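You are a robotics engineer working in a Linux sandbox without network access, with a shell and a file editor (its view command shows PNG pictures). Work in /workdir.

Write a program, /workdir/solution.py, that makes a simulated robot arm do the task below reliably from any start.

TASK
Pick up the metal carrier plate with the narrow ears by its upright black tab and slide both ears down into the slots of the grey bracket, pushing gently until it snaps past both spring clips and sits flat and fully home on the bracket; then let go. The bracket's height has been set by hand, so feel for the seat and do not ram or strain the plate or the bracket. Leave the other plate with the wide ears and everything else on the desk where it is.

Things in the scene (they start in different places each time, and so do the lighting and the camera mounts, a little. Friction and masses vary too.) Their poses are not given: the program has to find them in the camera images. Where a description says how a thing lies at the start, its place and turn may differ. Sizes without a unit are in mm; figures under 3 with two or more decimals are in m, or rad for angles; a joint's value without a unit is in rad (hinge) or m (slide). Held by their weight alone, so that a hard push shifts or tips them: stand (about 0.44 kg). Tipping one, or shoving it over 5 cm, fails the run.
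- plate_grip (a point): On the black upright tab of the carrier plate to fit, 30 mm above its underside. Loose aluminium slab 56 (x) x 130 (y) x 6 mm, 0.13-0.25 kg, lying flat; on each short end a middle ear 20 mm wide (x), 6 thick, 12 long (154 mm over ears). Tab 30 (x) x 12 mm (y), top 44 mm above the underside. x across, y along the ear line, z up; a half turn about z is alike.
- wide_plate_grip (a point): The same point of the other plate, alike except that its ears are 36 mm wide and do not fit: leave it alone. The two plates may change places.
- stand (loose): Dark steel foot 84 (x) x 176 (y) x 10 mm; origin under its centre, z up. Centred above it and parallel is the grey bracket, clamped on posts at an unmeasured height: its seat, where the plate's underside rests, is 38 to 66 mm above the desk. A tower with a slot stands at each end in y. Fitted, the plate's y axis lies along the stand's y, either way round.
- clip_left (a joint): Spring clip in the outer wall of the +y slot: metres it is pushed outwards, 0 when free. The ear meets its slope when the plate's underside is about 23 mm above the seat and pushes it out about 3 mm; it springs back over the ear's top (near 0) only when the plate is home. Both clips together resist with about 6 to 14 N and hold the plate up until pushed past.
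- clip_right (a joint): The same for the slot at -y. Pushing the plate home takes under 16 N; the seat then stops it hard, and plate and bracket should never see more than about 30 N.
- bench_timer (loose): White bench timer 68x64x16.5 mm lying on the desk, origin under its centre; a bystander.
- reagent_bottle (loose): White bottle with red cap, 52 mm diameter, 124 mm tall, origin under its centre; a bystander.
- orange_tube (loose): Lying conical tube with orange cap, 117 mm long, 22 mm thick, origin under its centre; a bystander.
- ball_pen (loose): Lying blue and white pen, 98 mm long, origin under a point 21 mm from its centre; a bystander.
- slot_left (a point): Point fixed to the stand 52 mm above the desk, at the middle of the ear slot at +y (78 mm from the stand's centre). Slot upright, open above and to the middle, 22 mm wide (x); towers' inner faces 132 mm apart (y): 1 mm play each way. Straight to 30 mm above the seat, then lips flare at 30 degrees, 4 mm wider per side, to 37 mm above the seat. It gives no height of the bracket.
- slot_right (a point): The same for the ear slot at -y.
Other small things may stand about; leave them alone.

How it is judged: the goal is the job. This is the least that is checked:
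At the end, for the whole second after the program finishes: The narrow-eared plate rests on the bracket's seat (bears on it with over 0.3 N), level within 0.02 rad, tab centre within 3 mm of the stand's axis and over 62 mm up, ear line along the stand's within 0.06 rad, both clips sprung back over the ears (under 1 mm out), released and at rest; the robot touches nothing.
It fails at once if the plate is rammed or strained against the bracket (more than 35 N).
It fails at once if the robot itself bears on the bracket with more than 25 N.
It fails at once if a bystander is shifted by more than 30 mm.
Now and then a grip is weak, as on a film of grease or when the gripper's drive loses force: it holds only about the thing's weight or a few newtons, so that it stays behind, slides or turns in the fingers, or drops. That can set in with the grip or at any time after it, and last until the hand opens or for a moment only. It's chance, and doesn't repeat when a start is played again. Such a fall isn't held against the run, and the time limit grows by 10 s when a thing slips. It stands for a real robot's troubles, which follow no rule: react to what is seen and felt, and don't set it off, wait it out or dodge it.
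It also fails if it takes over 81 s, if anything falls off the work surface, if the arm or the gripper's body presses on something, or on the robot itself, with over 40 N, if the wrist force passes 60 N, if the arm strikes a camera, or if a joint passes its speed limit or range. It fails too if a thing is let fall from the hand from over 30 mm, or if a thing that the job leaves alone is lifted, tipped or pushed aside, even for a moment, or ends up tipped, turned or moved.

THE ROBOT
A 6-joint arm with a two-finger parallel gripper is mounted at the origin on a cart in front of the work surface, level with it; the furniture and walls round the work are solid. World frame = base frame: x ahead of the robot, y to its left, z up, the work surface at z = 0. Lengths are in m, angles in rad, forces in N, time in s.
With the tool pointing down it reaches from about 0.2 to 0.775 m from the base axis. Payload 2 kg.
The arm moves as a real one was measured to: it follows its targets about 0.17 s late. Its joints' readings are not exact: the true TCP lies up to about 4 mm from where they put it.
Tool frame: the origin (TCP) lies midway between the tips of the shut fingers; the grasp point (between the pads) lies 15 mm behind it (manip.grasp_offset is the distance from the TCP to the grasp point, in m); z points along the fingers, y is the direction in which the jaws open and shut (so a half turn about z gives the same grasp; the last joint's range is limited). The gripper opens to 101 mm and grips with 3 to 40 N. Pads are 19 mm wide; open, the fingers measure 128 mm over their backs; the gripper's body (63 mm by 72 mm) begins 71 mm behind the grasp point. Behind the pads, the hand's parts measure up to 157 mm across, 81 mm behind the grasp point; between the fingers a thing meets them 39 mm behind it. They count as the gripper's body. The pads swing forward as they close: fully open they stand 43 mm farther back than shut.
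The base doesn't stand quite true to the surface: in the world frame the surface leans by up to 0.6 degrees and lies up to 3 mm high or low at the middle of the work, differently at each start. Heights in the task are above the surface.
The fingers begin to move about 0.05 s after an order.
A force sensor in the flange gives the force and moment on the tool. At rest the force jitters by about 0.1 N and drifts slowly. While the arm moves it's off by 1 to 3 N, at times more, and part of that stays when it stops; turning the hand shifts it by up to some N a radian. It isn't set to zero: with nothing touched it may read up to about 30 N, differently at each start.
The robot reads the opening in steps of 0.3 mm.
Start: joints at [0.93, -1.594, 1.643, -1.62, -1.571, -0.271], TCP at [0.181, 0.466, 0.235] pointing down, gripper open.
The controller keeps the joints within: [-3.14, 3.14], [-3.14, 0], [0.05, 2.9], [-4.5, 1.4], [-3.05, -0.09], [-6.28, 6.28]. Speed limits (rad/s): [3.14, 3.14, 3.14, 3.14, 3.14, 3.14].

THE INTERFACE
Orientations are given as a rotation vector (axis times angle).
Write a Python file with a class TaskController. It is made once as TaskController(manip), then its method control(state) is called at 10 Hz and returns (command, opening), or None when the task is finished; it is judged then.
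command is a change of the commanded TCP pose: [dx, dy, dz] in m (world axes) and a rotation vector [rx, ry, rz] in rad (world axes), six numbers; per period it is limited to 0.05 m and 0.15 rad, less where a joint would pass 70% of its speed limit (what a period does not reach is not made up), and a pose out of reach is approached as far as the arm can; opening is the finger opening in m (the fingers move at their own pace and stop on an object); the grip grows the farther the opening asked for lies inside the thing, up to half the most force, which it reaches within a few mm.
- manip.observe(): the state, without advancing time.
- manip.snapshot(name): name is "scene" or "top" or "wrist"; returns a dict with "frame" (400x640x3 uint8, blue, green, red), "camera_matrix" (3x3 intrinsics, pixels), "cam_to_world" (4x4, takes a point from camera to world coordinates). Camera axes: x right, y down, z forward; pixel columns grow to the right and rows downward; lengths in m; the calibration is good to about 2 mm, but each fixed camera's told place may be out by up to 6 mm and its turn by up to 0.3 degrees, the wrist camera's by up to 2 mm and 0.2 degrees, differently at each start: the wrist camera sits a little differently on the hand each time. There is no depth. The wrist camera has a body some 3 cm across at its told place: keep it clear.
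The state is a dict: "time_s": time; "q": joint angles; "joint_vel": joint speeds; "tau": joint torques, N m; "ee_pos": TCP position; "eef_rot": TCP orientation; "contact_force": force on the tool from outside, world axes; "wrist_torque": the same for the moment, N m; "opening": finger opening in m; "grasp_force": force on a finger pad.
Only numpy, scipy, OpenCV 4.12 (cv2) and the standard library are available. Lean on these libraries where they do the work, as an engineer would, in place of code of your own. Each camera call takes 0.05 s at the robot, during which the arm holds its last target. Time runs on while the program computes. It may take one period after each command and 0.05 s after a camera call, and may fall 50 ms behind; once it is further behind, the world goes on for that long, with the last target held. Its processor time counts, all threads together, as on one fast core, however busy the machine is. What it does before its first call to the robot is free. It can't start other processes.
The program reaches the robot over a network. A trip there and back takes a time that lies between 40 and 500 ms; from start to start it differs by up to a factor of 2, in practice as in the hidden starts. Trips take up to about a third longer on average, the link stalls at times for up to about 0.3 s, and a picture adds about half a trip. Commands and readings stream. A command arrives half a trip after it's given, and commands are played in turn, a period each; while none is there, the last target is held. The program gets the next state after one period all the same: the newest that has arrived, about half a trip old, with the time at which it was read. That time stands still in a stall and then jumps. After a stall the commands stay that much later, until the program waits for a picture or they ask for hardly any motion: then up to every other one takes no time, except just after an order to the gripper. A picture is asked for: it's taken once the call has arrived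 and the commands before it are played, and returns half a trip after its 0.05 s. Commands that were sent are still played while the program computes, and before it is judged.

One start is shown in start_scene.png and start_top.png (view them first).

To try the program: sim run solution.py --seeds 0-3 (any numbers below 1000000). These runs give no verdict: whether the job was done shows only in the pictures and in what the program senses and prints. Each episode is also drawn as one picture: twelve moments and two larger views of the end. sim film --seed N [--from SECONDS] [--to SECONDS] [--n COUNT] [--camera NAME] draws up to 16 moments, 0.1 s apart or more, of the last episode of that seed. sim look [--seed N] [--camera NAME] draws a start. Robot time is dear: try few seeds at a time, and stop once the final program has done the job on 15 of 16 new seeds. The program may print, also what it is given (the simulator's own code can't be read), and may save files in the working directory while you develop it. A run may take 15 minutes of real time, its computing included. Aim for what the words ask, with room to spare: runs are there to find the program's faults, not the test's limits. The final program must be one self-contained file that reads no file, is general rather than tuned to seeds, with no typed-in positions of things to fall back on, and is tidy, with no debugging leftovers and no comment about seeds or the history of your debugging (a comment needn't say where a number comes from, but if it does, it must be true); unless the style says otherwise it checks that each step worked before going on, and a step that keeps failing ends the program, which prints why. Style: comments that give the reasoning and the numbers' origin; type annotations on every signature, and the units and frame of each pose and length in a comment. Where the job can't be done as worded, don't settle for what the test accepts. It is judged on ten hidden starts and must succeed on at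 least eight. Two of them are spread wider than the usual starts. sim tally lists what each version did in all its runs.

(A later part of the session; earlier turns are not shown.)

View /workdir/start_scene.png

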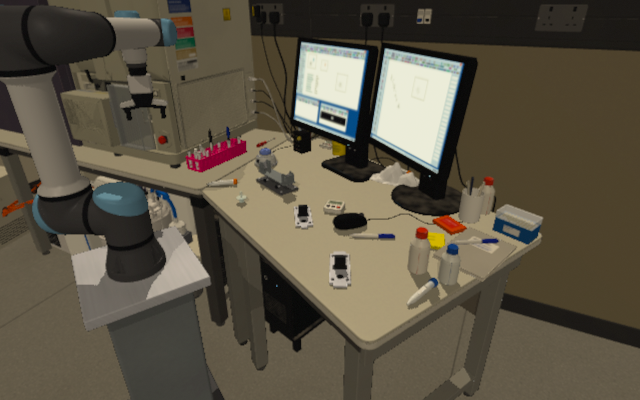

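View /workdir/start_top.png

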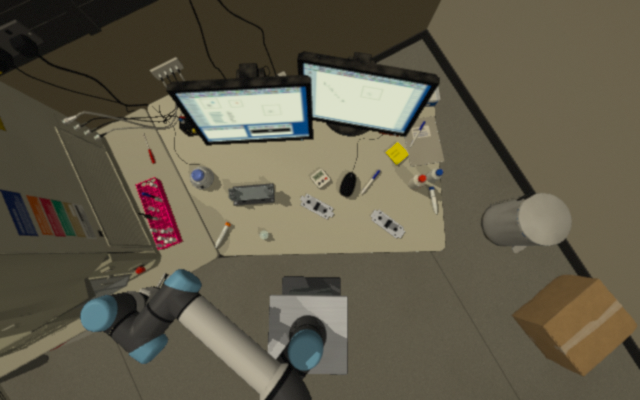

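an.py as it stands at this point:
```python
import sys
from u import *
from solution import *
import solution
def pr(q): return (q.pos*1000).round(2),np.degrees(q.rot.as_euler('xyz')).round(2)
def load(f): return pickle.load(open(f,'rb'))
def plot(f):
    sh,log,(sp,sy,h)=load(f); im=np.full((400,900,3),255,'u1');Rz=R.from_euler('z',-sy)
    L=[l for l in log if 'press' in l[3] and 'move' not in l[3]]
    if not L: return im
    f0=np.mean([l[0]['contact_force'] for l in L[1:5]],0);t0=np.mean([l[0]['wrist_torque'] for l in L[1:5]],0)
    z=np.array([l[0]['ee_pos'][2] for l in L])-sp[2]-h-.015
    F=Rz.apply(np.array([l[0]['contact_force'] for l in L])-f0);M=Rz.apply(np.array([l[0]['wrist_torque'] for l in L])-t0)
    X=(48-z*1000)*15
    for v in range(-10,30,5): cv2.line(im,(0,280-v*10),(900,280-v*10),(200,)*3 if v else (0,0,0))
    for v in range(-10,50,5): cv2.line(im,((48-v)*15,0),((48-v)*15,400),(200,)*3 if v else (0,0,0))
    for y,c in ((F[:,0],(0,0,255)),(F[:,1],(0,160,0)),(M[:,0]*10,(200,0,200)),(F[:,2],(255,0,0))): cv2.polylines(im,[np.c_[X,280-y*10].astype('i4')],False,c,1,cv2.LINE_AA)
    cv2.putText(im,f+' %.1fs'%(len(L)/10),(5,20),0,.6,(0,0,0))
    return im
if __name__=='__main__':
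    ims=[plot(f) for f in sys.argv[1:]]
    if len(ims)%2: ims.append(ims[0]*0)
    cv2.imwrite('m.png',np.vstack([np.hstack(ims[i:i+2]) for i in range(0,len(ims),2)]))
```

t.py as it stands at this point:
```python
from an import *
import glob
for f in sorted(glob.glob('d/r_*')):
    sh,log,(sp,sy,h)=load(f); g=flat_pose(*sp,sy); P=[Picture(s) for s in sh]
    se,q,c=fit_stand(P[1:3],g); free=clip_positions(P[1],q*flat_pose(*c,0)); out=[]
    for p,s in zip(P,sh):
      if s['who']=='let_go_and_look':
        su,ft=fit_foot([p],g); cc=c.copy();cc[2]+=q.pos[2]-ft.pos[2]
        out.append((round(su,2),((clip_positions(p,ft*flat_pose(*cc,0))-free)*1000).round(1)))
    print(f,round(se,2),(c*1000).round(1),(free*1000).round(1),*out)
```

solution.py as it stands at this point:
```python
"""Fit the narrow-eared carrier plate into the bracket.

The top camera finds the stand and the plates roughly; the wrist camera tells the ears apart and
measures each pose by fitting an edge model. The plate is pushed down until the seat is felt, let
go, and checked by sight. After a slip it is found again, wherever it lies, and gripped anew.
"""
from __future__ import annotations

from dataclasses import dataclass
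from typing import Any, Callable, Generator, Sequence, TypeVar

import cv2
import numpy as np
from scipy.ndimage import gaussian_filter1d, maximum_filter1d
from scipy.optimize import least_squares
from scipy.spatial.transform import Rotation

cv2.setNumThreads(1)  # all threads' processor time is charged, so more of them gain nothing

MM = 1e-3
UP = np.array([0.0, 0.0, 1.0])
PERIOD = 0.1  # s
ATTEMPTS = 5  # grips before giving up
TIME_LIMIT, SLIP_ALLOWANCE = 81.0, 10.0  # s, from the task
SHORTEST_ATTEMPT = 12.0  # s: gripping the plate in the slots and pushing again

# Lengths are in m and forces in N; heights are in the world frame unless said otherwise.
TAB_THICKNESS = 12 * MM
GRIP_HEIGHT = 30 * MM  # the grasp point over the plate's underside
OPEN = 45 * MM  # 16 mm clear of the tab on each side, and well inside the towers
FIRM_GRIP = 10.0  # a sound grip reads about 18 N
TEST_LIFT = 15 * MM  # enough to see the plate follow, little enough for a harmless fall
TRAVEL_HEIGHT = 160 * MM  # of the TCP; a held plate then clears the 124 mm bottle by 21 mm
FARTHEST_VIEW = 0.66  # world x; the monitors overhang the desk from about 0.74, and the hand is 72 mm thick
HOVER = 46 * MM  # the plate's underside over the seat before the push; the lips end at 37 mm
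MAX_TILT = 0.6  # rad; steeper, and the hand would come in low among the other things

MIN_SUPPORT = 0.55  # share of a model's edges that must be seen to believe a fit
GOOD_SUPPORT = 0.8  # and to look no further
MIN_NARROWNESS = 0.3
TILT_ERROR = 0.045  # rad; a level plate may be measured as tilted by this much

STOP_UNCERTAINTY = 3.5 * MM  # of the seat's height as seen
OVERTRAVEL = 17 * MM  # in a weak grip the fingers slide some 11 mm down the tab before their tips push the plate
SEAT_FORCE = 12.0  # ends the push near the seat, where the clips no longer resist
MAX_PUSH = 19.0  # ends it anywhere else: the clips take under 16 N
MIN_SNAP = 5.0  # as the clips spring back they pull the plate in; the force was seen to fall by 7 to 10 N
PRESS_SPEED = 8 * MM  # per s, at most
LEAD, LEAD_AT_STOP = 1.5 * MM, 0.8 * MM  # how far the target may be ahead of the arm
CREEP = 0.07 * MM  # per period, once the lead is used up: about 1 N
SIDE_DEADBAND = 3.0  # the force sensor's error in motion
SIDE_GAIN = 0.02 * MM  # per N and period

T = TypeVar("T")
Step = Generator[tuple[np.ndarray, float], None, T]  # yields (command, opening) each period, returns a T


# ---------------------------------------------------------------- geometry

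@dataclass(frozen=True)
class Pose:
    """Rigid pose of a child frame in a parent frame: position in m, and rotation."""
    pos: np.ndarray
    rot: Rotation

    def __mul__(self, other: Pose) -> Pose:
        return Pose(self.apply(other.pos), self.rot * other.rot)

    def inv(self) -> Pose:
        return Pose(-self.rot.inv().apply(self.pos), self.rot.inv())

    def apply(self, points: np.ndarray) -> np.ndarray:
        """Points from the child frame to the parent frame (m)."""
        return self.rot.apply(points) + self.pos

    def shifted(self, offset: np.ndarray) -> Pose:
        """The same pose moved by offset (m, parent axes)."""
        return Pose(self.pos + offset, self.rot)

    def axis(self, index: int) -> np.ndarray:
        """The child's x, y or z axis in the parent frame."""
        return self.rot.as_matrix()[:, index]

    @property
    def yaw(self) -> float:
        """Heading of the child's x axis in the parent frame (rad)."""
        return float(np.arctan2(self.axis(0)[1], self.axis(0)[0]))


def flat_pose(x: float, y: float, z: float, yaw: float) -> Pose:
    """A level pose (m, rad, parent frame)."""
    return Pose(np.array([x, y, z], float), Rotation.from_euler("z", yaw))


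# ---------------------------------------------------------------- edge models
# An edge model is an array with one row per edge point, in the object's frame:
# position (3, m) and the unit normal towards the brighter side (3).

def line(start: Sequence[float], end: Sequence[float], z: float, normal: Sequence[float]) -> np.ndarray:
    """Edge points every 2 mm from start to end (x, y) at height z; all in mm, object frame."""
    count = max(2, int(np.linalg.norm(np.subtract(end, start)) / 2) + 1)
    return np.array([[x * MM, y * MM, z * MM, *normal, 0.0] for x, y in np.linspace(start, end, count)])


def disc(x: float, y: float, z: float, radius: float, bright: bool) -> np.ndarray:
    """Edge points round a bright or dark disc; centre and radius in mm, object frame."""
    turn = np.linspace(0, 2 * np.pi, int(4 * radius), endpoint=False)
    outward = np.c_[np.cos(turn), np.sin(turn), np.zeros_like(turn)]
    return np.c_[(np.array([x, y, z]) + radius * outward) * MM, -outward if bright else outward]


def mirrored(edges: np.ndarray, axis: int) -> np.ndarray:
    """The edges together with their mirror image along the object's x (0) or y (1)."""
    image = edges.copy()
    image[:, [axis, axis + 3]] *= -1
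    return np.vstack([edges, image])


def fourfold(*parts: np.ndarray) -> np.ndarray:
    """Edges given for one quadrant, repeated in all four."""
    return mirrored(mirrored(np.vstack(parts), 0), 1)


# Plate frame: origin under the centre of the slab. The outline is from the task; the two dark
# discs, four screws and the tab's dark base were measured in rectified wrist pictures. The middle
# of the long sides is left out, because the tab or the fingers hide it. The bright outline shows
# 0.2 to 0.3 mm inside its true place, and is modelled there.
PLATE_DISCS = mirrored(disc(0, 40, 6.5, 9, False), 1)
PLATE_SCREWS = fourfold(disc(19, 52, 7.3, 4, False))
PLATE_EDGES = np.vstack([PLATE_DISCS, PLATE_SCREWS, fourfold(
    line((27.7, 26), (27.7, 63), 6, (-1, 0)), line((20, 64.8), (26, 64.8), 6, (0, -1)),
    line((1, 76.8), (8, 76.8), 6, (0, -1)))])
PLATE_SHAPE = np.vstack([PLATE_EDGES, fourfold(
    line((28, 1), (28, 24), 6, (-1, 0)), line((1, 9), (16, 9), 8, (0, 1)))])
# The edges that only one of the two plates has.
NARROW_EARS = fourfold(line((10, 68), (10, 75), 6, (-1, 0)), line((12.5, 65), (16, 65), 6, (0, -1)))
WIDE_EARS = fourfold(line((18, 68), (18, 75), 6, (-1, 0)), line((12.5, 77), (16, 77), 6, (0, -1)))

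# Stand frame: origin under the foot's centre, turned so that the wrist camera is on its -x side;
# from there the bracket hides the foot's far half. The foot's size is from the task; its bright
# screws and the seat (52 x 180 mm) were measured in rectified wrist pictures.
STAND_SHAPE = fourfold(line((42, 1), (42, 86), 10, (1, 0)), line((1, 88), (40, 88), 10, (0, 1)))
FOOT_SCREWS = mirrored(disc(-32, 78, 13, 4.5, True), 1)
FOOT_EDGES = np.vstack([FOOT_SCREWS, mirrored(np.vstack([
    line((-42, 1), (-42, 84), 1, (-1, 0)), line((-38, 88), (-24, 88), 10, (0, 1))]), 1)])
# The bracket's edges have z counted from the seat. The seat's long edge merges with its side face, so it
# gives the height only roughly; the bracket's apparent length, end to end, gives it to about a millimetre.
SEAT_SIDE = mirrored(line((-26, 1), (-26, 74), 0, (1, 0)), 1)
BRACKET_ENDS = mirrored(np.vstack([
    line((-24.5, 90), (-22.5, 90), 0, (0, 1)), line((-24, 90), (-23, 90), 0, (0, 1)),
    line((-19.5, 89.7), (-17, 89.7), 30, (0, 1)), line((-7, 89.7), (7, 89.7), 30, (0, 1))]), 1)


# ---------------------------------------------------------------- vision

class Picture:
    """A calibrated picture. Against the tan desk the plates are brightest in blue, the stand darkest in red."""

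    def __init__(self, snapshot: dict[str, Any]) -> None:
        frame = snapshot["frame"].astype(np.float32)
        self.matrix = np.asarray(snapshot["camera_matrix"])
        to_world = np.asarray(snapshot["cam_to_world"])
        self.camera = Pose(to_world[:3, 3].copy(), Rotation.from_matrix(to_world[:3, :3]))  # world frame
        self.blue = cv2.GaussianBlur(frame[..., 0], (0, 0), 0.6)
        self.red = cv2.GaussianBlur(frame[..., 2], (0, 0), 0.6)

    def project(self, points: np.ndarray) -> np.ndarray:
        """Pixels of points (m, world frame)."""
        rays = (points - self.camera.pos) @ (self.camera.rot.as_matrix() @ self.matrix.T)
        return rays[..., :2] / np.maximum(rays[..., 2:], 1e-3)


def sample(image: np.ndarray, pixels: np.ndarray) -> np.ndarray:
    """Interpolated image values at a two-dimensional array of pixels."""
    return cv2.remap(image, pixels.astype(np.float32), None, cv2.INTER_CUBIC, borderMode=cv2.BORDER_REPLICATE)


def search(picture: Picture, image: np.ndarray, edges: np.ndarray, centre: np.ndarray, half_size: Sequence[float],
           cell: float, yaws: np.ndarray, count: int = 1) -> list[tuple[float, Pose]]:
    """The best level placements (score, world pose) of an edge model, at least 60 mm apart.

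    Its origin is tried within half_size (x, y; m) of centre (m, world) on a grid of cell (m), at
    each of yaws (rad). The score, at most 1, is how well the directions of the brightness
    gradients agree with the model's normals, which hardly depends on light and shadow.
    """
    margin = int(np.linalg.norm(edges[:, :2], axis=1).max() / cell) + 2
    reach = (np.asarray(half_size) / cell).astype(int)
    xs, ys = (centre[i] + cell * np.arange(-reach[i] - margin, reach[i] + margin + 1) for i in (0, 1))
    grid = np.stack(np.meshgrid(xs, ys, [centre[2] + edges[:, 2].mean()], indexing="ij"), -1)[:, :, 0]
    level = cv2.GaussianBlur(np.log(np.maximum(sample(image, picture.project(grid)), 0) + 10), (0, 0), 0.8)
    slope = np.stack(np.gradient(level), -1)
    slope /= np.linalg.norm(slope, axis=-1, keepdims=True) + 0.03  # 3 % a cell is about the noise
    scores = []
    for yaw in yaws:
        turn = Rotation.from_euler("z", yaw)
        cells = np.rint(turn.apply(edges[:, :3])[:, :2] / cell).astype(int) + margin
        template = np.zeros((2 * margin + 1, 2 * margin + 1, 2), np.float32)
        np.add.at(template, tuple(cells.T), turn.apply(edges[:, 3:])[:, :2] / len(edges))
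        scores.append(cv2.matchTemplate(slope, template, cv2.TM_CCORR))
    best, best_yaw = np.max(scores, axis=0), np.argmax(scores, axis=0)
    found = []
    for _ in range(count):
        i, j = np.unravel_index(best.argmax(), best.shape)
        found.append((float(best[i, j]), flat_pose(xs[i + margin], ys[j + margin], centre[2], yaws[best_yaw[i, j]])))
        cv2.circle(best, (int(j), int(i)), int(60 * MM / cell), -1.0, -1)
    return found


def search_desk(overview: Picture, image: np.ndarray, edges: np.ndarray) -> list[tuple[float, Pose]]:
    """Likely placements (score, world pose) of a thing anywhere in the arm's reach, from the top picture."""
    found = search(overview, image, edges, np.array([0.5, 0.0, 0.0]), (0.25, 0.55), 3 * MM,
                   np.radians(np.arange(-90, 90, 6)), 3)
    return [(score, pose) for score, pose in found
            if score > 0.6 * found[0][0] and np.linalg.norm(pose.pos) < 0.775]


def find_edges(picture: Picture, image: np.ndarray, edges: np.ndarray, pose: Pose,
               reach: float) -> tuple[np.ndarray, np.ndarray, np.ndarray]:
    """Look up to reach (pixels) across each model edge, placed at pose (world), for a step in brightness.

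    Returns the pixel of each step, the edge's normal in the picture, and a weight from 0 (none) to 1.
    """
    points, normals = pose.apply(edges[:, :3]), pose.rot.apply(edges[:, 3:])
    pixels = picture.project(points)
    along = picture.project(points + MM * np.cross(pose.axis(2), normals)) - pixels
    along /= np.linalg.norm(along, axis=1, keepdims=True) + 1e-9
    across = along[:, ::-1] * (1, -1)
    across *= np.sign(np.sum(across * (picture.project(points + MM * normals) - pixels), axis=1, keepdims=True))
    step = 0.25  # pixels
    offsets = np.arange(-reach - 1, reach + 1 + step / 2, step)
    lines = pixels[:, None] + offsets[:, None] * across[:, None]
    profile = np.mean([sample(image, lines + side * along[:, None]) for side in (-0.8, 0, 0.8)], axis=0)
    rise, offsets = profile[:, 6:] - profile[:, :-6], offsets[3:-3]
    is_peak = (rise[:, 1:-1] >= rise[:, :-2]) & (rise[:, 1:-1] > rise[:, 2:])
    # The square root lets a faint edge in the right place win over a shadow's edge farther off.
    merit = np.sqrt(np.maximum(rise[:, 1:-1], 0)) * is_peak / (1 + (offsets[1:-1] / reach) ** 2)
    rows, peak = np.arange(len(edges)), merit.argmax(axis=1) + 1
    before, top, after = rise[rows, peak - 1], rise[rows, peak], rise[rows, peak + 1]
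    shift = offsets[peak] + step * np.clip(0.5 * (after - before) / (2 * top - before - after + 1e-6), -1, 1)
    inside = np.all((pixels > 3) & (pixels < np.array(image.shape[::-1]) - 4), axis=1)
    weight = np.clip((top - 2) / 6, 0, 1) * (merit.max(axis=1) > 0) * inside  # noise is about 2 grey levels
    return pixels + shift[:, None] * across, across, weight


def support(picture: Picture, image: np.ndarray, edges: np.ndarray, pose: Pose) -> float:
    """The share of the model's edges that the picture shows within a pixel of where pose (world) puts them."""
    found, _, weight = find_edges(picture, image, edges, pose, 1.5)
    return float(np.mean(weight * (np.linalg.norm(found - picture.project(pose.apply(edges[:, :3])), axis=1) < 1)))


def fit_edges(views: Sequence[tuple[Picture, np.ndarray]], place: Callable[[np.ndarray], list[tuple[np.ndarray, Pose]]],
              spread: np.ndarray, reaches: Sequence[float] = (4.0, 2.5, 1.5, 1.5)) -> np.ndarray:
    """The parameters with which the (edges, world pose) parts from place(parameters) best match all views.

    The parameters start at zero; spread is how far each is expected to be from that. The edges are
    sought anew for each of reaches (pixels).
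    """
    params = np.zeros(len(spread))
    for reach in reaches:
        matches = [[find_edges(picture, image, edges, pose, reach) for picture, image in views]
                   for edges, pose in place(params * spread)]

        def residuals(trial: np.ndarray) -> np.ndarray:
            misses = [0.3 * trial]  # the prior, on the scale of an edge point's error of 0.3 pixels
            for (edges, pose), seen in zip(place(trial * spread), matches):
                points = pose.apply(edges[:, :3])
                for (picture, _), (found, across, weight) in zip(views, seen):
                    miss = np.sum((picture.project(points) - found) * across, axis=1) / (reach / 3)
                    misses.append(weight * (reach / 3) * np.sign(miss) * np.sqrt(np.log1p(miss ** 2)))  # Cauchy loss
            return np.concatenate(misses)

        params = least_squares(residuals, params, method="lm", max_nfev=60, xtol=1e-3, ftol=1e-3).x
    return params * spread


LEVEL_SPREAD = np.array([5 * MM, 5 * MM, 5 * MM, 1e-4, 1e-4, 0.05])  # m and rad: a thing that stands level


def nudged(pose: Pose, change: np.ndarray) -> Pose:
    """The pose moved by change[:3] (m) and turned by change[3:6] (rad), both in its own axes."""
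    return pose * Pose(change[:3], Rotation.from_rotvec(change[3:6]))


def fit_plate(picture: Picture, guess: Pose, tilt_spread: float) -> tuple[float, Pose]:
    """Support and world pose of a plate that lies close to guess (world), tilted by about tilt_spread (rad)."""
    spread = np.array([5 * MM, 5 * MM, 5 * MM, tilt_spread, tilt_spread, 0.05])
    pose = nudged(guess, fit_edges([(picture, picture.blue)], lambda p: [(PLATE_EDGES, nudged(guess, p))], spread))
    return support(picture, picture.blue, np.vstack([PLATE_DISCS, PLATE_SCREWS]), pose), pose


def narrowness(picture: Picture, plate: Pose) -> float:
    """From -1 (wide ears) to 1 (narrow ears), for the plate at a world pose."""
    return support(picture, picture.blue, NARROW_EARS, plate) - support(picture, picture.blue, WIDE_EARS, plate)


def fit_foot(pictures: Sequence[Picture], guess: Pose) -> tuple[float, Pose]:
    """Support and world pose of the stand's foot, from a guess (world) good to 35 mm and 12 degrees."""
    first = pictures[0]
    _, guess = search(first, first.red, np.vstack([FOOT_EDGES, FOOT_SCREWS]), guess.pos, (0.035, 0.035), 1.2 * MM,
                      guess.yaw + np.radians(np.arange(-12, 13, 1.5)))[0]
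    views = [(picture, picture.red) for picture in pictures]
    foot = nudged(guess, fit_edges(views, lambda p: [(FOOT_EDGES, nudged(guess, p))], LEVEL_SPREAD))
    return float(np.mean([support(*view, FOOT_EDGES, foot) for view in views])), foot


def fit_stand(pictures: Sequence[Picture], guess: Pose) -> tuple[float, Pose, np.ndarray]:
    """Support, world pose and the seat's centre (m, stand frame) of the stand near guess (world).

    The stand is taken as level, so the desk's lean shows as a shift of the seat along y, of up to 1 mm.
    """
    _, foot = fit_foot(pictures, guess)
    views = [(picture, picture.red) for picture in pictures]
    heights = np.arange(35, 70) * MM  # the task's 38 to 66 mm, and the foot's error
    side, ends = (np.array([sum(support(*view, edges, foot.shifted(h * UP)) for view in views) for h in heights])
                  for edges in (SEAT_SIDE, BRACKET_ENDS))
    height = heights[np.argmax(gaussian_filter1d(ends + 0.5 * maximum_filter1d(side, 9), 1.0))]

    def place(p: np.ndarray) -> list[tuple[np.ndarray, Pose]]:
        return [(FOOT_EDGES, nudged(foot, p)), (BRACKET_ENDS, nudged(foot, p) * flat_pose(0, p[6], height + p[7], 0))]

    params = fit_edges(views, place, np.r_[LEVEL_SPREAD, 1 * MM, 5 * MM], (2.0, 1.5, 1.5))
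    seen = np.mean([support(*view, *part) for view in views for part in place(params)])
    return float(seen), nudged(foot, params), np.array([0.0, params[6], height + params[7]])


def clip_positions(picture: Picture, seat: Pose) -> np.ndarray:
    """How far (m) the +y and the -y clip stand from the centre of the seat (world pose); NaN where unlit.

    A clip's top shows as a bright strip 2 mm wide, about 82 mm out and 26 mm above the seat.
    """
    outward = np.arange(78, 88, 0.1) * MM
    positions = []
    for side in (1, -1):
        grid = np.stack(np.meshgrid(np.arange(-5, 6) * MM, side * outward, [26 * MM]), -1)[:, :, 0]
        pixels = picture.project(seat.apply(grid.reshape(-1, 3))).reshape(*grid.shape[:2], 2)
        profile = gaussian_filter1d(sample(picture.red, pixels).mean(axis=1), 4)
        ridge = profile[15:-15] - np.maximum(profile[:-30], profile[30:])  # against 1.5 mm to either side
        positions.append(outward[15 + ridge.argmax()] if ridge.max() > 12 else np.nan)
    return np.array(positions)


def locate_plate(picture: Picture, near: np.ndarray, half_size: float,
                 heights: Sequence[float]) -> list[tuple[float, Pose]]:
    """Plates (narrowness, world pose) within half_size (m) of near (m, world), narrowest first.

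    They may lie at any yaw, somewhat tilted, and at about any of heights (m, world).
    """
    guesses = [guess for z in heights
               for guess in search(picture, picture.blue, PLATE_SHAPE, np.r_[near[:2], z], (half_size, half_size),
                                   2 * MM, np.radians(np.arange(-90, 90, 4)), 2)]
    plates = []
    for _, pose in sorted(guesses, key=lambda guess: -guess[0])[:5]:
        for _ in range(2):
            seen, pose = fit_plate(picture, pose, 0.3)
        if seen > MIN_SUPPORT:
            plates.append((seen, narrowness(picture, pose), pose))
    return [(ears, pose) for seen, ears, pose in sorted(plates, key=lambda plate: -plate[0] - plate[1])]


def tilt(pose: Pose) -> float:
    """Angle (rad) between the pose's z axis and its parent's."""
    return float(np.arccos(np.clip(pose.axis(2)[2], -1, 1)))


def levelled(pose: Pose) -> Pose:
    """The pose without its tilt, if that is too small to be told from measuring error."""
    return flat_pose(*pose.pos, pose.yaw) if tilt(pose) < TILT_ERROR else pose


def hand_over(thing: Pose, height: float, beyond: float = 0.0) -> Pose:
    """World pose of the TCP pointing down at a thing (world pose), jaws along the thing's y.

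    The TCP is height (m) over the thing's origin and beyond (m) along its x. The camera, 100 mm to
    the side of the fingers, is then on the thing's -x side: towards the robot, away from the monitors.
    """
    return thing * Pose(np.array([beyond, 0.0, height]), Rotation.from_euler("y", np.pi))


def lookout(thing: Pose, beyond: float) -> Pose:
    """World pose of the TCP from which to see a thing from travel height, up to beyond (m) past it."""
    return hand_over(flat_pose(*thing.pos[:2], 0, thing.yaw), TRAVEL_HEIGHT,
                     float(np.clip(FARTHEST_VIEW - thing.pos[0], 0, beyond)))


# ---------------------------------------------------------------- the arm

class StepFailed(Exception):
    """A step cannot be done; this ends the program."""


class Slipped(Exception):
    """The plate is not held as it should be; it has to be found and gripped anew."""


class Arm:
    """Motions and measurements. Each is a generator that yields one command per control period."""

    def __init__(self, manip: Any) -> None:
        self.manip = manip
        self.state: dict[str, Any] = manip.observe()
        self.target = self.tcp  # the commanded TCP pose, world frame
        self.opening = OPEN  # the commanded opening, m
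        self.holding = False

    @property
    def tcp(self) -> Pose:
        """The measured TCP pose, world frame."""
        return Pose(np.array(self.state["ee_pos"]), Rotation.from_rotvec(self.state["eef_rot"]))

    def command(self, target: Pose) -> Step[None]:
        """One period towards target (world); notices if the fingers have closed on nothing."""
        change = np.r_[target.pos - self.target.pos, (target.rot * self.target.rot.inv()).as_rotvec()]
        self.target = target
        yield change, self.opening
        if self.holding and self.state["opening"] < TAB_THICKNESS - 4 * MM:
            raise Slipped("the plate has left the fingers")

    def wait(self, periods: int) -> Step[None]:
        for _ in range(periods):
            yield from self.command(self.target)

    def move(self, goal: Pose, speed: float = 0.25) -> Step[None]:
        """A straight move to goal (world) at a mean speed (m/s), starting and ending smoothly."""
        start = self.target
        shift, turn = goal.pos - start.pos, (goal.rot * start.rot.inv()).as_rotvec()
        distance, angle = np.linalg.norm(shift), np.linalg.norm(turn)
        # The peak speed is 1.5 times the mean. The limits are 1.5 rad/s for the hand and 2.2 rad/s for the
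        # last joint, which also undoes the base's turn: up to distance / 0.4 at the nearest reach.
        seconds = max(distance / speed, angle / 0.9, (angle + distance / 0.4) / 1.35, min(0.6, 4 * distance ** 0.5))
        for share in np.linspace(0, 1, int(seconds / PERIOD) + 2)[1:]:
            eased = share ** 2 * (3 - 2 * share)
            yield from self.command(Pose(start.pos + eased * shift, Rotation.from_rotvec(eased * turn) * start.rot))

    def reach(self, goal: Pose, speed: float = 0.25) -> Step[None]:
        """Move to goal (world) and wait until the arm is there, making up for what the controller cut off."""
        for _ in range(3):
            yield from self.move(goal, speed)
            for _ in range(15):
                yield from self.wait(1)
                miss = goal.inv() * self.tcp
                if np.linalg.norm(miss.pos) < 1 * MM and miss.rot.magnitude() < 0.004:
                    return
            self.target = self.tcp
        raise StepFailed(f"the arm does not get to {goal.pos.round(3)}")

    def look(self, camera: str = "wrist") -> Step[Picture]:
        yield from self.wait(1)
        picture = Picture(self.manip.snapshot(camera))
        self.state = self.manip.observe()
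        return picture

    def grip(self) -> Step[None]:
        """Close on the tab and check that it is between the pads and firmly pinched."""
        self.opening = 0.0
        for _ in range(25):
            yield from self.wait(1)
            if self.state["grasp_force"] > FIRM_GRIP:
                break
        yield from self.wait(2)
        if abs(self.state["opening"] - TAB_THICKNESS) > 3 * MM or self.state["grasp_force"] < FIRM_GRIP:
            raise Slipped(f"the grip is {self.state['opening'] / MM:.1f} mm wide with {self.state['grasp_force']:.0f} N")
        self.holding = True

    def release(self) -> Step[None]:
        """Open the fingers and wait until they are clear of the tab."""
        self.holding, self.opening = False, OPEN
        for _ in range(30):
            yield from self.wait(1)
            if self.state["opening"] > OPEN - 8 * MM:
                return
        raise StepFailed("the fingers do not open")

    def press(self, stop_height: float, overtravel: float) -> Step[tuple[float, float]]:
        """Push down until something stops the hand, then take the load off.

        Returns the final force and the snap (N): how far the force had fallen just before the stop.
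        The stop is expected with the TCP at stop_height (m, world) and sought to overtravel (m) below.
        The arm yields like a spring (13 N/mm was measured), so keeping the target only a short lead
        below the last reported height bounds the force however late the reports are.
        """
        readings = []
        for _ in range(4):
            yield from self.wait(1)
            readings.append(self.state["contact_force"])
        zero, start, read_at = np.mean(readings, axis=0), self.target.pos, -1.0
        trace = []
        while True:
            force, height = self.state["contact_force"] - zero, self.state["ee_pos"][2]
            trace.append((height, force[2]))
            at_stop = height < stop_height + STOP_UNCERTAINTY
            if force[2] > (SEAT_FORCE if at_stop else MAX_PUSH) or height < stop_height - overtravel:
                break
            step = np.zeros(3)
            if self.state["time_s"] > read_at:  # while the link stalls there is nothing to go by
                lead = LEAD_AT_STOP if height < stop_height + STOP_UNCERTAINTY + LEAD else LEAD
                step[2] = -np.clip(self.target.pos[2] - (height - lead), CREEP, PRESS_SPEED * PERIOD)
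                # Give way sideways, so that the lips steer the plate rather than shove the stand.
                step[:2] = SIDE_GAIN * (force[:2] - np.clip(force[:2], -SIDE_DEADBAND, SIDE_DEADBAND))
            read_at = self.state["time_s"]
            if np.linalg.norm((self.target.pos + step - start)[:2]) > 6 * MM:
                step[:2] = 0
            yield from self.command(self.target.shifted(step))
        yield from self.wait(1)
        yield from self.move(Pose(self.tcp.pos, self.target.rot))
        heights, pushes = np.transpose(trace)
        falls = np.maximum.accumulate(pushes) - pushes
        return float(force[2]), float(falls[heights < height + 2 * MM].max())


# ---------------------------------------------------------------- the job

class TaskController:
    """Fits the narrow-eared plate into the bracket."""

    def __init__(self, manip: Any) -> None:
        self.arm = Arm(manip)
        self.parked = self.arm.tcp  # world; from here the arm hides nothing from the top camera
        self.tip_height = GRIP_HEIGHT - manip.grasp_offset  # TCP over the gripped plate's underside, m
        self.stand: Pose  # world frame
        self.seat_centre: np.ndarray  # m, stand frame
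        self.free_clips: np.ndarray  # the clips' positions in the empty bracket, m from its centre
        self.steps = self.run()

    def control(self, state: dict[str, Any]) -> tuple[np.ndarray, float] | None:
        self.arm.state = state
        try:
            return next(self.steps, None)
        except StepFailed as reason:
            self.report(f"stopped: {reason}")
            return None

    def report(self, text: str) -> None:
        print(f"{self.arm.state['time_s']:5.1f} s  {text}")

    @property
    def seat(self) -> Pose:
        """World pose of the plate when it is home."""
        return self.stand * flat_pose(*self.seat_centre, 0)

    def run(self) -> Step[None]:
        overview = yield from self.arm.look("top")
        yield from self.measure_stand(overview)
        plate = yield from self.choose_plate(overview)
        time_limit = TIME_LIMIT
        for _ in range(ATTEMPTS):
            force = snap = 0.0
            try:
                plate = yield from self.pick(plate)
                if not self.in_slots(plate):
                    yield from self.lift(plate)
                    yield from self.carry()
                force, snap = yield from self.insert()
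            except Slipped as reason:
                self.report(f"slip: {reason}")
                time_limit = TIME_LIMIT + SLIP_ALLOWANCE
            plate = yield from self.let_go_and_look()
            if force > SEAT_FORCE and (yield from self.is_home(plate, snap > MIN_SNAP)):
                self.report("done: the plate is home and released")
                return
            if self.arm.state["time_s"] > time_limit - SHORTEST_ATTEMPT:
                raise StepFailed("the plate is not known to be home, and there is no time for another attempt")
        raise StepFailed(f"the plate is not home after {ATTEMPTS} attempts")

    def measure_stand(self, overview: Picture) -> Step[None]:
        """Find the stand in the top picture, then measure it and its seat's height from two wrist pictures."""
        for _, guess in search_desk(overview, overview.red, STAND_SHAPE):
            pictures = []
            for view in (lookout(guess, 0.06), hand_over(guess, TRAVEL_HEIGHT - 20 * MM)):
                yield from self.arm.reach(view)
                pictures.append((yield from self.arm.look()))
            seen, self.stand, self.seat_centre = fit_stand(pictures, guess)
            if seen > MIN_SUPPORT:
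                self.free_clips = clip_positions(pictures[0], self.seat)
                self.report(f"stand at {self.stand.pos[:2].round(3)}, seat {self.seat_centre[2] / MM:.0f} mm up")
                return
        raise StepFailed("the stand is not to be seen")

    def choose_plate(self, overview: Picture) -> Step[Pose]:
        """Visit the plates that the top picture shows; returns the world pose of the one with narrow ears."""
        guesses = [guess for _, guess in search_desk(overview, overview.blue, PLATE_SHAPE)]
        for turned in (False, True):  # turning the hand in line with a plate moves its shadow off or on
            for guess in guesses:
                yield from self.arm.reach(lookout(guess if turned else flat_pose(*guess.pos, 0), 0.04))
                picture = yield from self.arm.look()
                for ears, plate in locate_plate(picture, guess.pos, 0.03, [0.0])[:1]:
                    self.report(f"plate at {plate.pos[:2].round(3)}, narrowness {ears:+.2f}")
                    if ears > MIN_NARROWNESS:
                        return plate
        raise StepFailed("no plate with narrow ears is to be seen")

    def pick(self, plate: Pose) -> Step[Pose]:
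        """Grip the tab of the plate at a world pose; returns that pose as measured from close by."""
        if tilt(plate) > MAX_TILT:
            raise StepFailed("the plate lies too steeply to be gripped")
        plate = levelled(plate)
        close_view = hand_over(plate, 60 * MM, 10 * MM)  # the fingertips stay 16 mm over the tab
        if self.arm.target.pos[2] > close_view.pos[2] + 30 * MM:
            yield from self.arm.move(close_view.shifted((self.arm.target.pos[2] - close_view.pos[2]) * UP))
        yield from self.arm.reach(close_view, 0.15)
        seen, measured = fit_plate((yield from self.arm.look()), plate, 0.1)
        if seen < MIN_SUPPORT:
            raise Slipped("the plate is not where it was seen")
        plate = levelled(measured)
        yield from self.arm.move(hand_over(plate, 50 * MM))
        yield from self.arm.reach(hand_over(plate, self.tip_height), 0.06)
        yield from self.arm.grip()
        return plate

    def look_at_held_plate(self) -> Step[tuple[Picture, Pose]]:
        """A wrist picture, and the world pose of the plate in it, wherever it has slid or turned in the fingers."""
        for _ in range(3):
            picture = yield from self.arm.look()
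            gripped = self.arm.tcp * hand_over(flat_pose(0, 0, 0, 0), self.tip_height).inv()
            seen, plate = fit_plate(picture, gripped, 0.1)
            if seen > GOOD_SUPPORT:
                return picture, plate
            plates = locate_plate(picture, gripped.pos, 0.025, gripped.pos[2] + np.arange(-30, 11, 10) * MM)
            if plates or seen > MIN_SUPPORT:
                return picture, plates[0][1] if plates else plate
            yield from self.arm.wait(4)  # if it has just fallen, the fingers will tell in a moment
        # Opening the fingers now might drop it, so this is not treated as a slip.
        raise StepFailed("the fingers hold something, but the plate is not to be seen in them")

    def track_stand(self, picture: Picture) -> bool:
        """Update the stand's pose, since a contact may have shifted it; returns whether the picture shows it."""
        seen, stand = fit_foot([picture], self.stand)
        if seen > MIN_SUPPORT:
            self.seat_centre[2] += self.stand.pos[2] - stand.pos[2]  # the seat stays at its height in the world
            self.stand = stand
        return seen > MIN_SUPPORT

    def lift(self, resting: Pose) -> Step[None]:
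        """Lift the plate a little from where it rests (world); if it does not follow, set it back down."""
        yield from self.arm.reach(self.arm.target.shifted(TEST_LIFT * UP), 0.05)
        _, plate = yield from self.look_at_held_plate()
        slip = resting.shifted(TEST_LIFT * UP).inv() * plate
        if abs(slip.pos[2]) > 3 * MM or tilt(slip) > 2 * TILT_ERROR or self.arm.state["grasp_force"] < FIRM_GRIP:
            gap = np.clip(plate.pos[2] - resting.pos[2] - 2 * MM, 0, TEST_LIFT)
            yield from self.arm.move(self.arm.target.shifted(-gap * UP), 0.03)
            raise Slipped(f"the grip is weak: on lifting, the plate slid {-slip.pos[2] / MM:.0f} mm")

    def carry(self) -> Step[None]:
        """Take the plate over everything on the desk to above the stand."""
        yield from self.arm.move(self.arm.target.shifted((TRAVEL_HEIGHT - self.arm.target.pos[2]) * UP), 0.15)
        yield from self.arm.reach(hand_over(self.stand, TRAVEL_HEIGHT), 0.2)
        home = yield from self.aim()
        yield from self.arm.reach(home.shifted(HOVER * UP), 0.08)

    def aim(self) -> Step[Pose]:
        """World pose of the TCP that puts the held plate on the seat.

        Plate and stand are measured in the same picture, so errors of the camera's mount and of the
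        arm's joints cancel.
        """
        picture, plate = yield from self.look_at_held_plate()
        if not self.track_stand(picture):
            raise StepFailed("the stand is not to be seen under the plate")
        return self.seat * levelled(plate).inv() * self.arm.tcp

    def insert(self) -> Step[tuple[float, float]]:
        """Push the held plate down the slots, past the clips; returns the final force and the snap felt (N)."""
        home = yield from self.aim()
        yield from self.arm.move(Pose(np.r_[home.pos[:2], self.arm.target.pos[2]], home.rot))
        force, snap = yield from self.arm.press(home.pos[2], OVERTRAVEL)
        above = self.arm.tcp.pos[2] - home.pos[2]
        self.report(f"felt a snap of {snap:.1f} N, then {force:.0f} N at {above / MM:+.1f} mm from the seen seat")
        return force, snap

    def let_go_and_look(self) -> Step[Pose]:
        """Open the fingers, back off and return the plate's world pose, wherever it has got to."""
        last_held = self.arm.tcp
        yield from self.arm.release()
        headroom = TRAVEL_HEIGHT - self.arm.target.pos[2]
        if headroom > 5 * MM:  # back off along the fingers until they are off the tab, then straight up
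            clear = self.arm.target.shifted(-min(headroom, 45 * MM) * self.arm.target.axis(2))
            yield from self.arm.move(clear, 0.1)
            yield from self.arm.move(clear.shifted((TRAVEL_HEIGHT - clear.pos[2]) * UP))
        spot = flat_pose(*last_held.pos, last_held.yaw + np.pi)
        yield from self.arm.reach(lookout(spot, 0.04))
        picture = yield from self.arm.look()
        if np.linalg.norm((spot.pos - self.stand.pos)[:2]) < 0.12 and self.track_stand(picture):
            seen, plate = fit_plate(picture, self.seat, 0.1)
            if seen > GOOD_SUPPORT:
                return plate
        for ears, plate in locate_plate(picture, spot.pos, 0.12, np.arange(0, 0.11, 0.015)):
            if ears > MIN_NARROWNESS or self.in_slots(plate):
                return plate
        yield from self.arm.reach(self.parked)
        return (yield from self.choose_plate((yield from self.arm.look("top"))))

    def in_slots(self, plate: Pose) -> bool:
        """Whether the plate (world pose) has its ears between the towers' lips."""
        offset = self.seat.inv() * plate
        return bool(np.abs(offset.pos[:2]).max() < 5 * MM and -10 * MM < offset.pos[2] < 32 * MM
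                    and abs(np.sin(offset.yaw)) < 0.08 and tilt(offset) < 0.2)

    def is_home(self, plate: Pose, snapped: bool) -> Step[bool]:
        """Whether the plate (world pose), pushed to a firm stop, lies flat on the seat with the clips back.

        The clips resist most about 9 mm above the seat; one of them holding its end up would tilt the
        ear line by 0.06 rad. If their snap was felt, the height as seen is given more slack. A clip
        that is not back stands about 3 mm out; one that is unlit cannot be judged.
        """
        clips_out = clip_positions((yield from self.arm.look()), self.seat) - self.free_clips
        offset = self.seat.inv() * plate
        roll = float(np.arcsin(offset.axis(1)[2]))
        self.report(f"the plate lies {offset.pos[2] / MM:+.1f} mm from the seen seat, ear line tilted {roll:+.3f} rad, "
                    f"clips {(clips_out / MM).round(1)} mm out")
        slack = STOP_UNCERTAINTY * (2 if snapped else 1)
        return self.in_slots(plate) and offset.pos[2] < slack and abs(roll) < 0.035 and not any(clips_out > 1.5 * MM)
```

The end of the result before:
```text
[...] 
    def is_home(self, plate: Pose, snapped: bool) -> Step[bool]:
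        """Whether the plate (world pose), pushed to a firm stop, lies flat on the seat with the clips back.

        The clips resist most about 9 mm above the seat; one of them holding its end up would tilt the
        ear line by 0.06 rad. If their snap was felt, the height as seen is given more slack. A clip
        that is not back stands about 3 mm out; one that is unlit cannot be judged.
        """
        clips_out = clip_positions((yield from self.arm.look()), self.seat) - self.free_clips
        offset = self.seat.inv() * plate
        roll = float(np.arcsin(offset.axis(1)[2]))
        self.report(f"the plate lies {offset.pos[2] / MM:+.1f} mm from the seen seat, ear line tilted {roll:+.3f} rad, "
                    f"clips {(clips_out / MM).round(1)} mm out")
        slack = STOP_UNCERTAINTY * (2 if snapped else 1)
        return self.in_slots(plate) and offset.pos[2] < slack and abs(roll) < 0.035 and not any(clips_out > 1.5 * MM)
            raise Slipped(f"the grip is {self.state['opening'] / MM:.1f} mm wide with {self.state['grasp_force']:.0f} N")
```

```bash
cd /workdir; python3 - <<'E'
s=open('solution.py').read()
def rep(a,b):
    global s
    assert s.count(a)==1,a
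    s=s.replace(a,b)
rep('''        if abs(self.state["opening"] - TAB_THICKNESS) > 3 * MM or self.state["grasp_force"] < FIRM_GRIP:
            raise Slipped(f"the grip is {self.state['opening'] / MM:.1f} mm wide with {self.state['grasp_force']:.0f} N")
''','''        width, pinch = self.state["opening"], self.state["grasp_force"]
        if abs(width - TAB_THICKNESS) > 3 * MM or pinch < FIRM_GRIP:
            raise Slipped(f"the grip is {width / MM:.1f} mm wide with {pinch:.0f} N")
''')
rep("guess.pos, 0.03, [0.0])[:1]:","guess.pos, 0.03, (0.0, 0.02))[:1]:")
open('solution.py','w').write(s)
E
mk(){ (cat solution.py rec.py inj.py; echo "COND='''$2''';DUR=$3;OPENING=$4") > $1; }
mk devA.py '"carry" in names and p[2]>.15 and p[1]>-0.25' 0.3 0.03
mk devB.py '"lift" in names' 100 0.0135
mk devD.py '"carry" in names and dist<.2' 0.3 0.03
sim run devA.py --seeds 16; sim run devB.py --seeds 11; sim run devD.py --seeds 12
```

```text
seed 16: ran (36.66 s, 2.83 s of it while the program computed)
  peaks (forces smoothed over 0.04 s; joint_speed as a share of its limit): {'wrist_N': 3.33, 'joint_speed': 0.62}
  printed:
      5.3 s  stand at [0.663 0.156], seat 57 mm up
      7.6 s  plate at [ 0.459 -0.043], narrowness -0.95
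     10.1 s  plate at [ 0.509 -0.323], narrowness +0.99
    INJECT 17.675 [ 0.53688411 -0.23879385  0.16064422]
     18.5 s  slip: the plate has left the fingers
     28.3 s  plate at [ 0.452 -0.037], narrowness -0.51
     32.8 s  plate at [ 0.453 -0.038], narrowness -0.49
     35.1 s  stopped: no plate with narrow ears is to be seen
    d/r_010_2109.pkl
seed 16 drawn, picture: /workdir/pics/film_16_16.png
1 run
seed 11: ran (54.96 s, 2.39 s of it while the program computed)
  peaks (forces smoothed over 0.04 s; joint_speed as a share of its limit): {'wrist_N': 13.56, 'joint_speed': 0.53}
  printed:
      5.2 s  stand at [0.523 0.29 ], seat 42 mm up
      8.5 s  plate at [ 0.468 -0.199], narrowness +0.97
    INJECT 14.35 [ 0.46556439 -0.19896614  0.01466282]
     16.2 s  slip: the grip is weak: on lifting, the plate slid 15 mm
     49.8 s  felt a snap of 9.0 N, then 12 N at -0.5 mm from the seen seat
     53.6 s  the plate lies -0.2 mm from the seen seat, ear line tilted -0.001 rad, clips [-0.4  0.4] mm out
     53.6 s  done: the plate is home and released
    d/r_011_2128.pkl
seed 11 drawn, picture: /workdir/pics/film_17_11.png
1 run
seed 12: ran (32.26 s, 2.58 s of it while the program computed)
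  peaks (forces smoothed over 0.04 s; joint_speed as a share of its limit): {'wrist_N': 4.28, 'joint_speed': 0.62}
  printed:
      5.2 s  stand at [0.493 0.166], seat 48 mm up
      8.6 s  plate at [ 0.391 -0.346], narrowness +0.98
    INJECT 17.5667 [ 0.45889593 -0.00987401  0.16253047]
     18.5 s  slip: the plate has left the fingers
     28.7 s  plate at [ 0.462 -0.087], narrowness -0.88
     30.7 s  plate at [ 0.462 -0.087], narrowness -0.87
     30.7 s  stopped: no plate with narrow ears is to be seen
    d/r_012_2147.pkl
seed 12 drawn, picture: /workdir/pics/film_18_12.png
1 run
```

```bash
cd /workdir; python3 - <<'E'
from an import *
import glob
ims=[]
for f in sorted(glob.glob('d/r_01[02]*')):
    sh,log,_=load(f); i=[k for k,s in enumerate(sh) if s['who']=='let_go_and_look']
    ims.append(np.hstack([cv2.resize(sh[i[0]]['frame'][:270,80:560],(960,540),interpolation=cv2.INTER_CUBIC),cv2.resize(sh[i[1]]['frame'][120:255,200:440],(960,540),interpolation=cv2.INTER_CUBIC)]))
    ims.append(np.hstack([cv2.resize(sh[k]['frame'][:270,80:560],(960,540),interpolation=cv2.INTER_CUBIC) for k in (-2,-1)]))
cv2.imwrite('m2.png',np.vstack(ims))
E
```

View /workdir/m2.png

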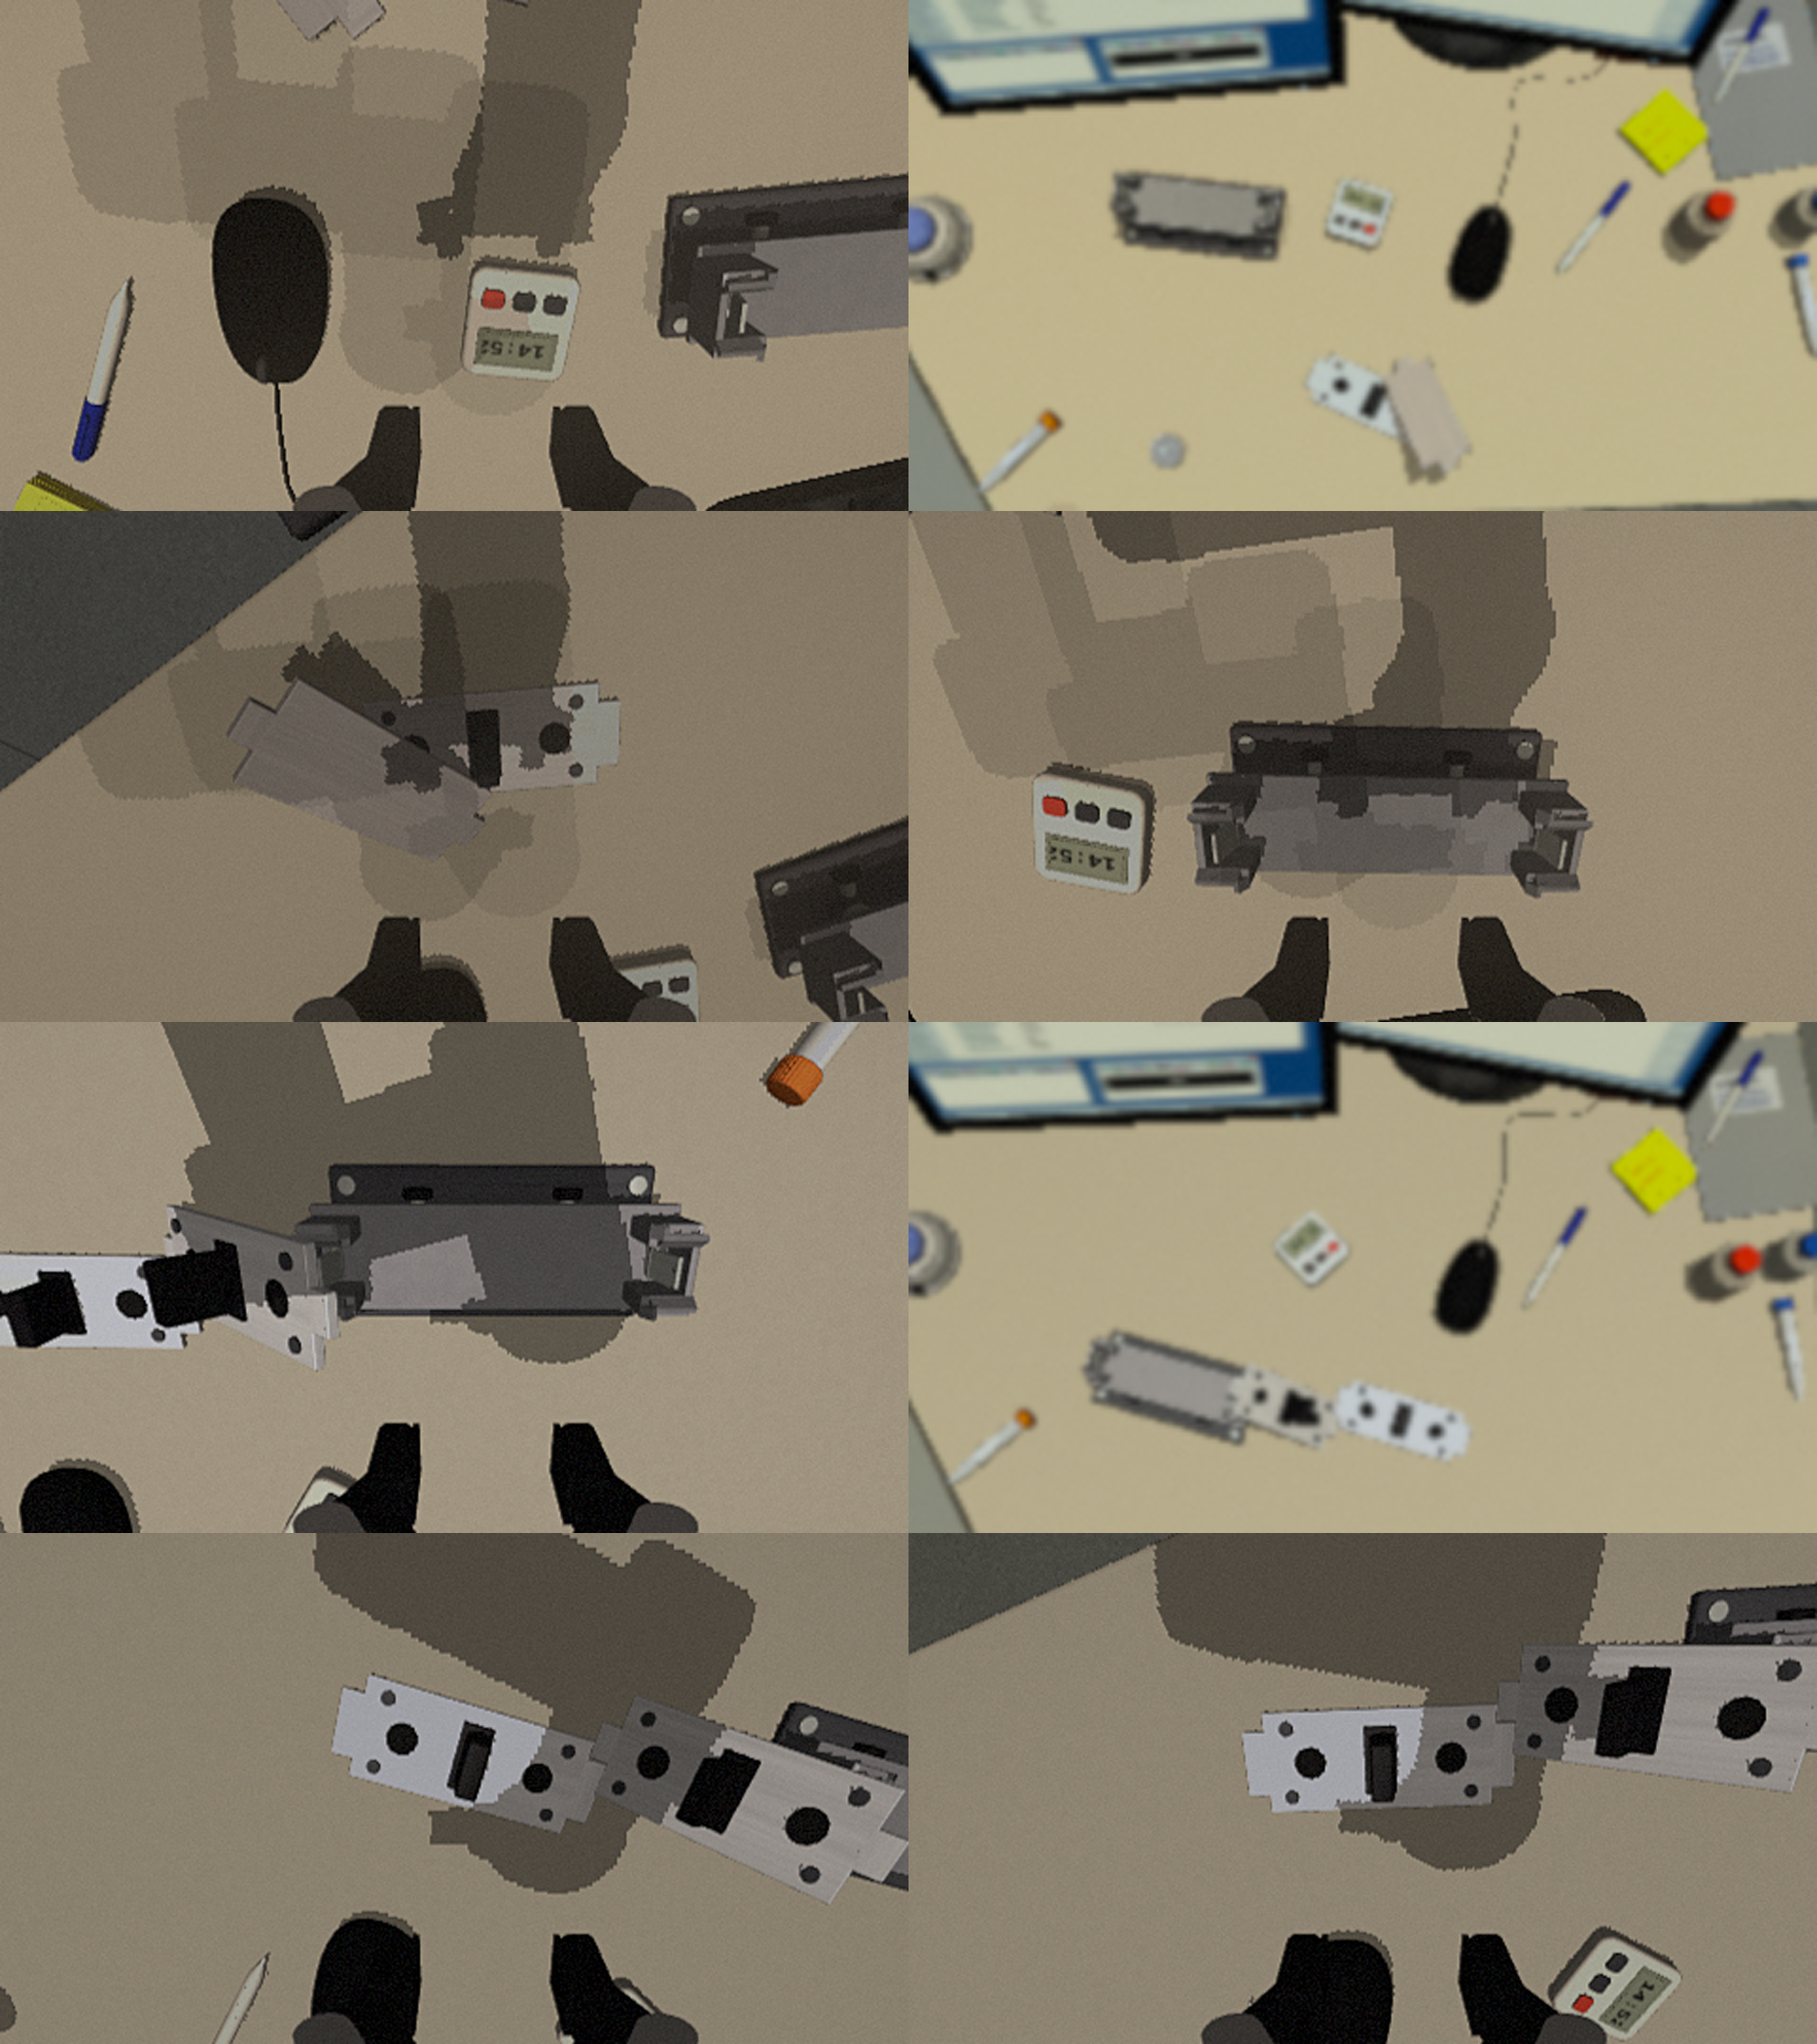

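```bash
cd /workdir; cat > t.py <<'E'
from an import *
import glob,time
rng=np.random.default_rng(1)
cases=[]
for f in sorted(glob.glob('d/r_*'))[:12]:
    sh,log,_=load(f); s=[s for s in sh if s['who']=='choose_plate'][:2]
    for x in s:
        p=Picture(x); r=locate_plate(p,x['st']['ee_pos']-[.03,0,0],.05,[0])
        if r and r[0][0]>.3: cases.append((x,r[0][1]));break
print(len(cases))
for deg in (8,15,22,30):
    ok=0;tt=0;errs=[]
    for x,q in cases:
        a=rng.uniform(0,6.28); rot=R.from_rotvec(np.radians(deg)*np.array([np.cos(a),np.sin(a),0]))
        W=Pose(q.pos+[0,0,.025],rot)*Pose(-q.pos,R.identity())
        p=Picture(x); p.camera=W*p.camera; truth=W*q
        t=time.process_time();r=locate_plate(p,truth.pos+[.02,.03,0],.12,np.arange(0,.11,.015));tt=time.process_time()-t
        r=[q_ for e,q_ in r if e>.3]
        if r:
            d=truth.inv()*r[0]; errs.append((round(np.linalg.norm(d.pos)*1000,1),round(np.degrees(tilt(d)),1)))
    print(deg,len(errs),np.array(errs).T,tt)
E
python3 t.py
```

```text
12
8 12 [[0.  0.  0.  0.1 0.  0.  0.  0.  0.  0.  0.  0. ]
 [0.1 0.  0.  0.1 0.  0.  0.  0.  0.  0.  0.  0. ]] 1.0180106359999996
15 12 [[0.  0.  0.  0.  0.  0.  0.  0.  0.  0.  0.  0. ]
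 [0.  0.  0.  0.1 0.  0.  0.  0.  0.  0.  0.  0. ]] 1.0131425390000004
22 12 [[0. 0. 0. 0. 0. 0. 0. 0. 0. 0. 0. 0.]
 [0. 0. 0. 0. 0. 0. 0. 0. 0. 0. 0. 0.]] 1.0174729109999987
30 12 [[0.  0.  0.  0.  0.  0.1 0.  0.  0.  0.  0.  0. ]
 [0.  0.  0.  0.  0.  0.1 0.  0.  0.  0.  0.  0. ]] 1.0266046969999962
```

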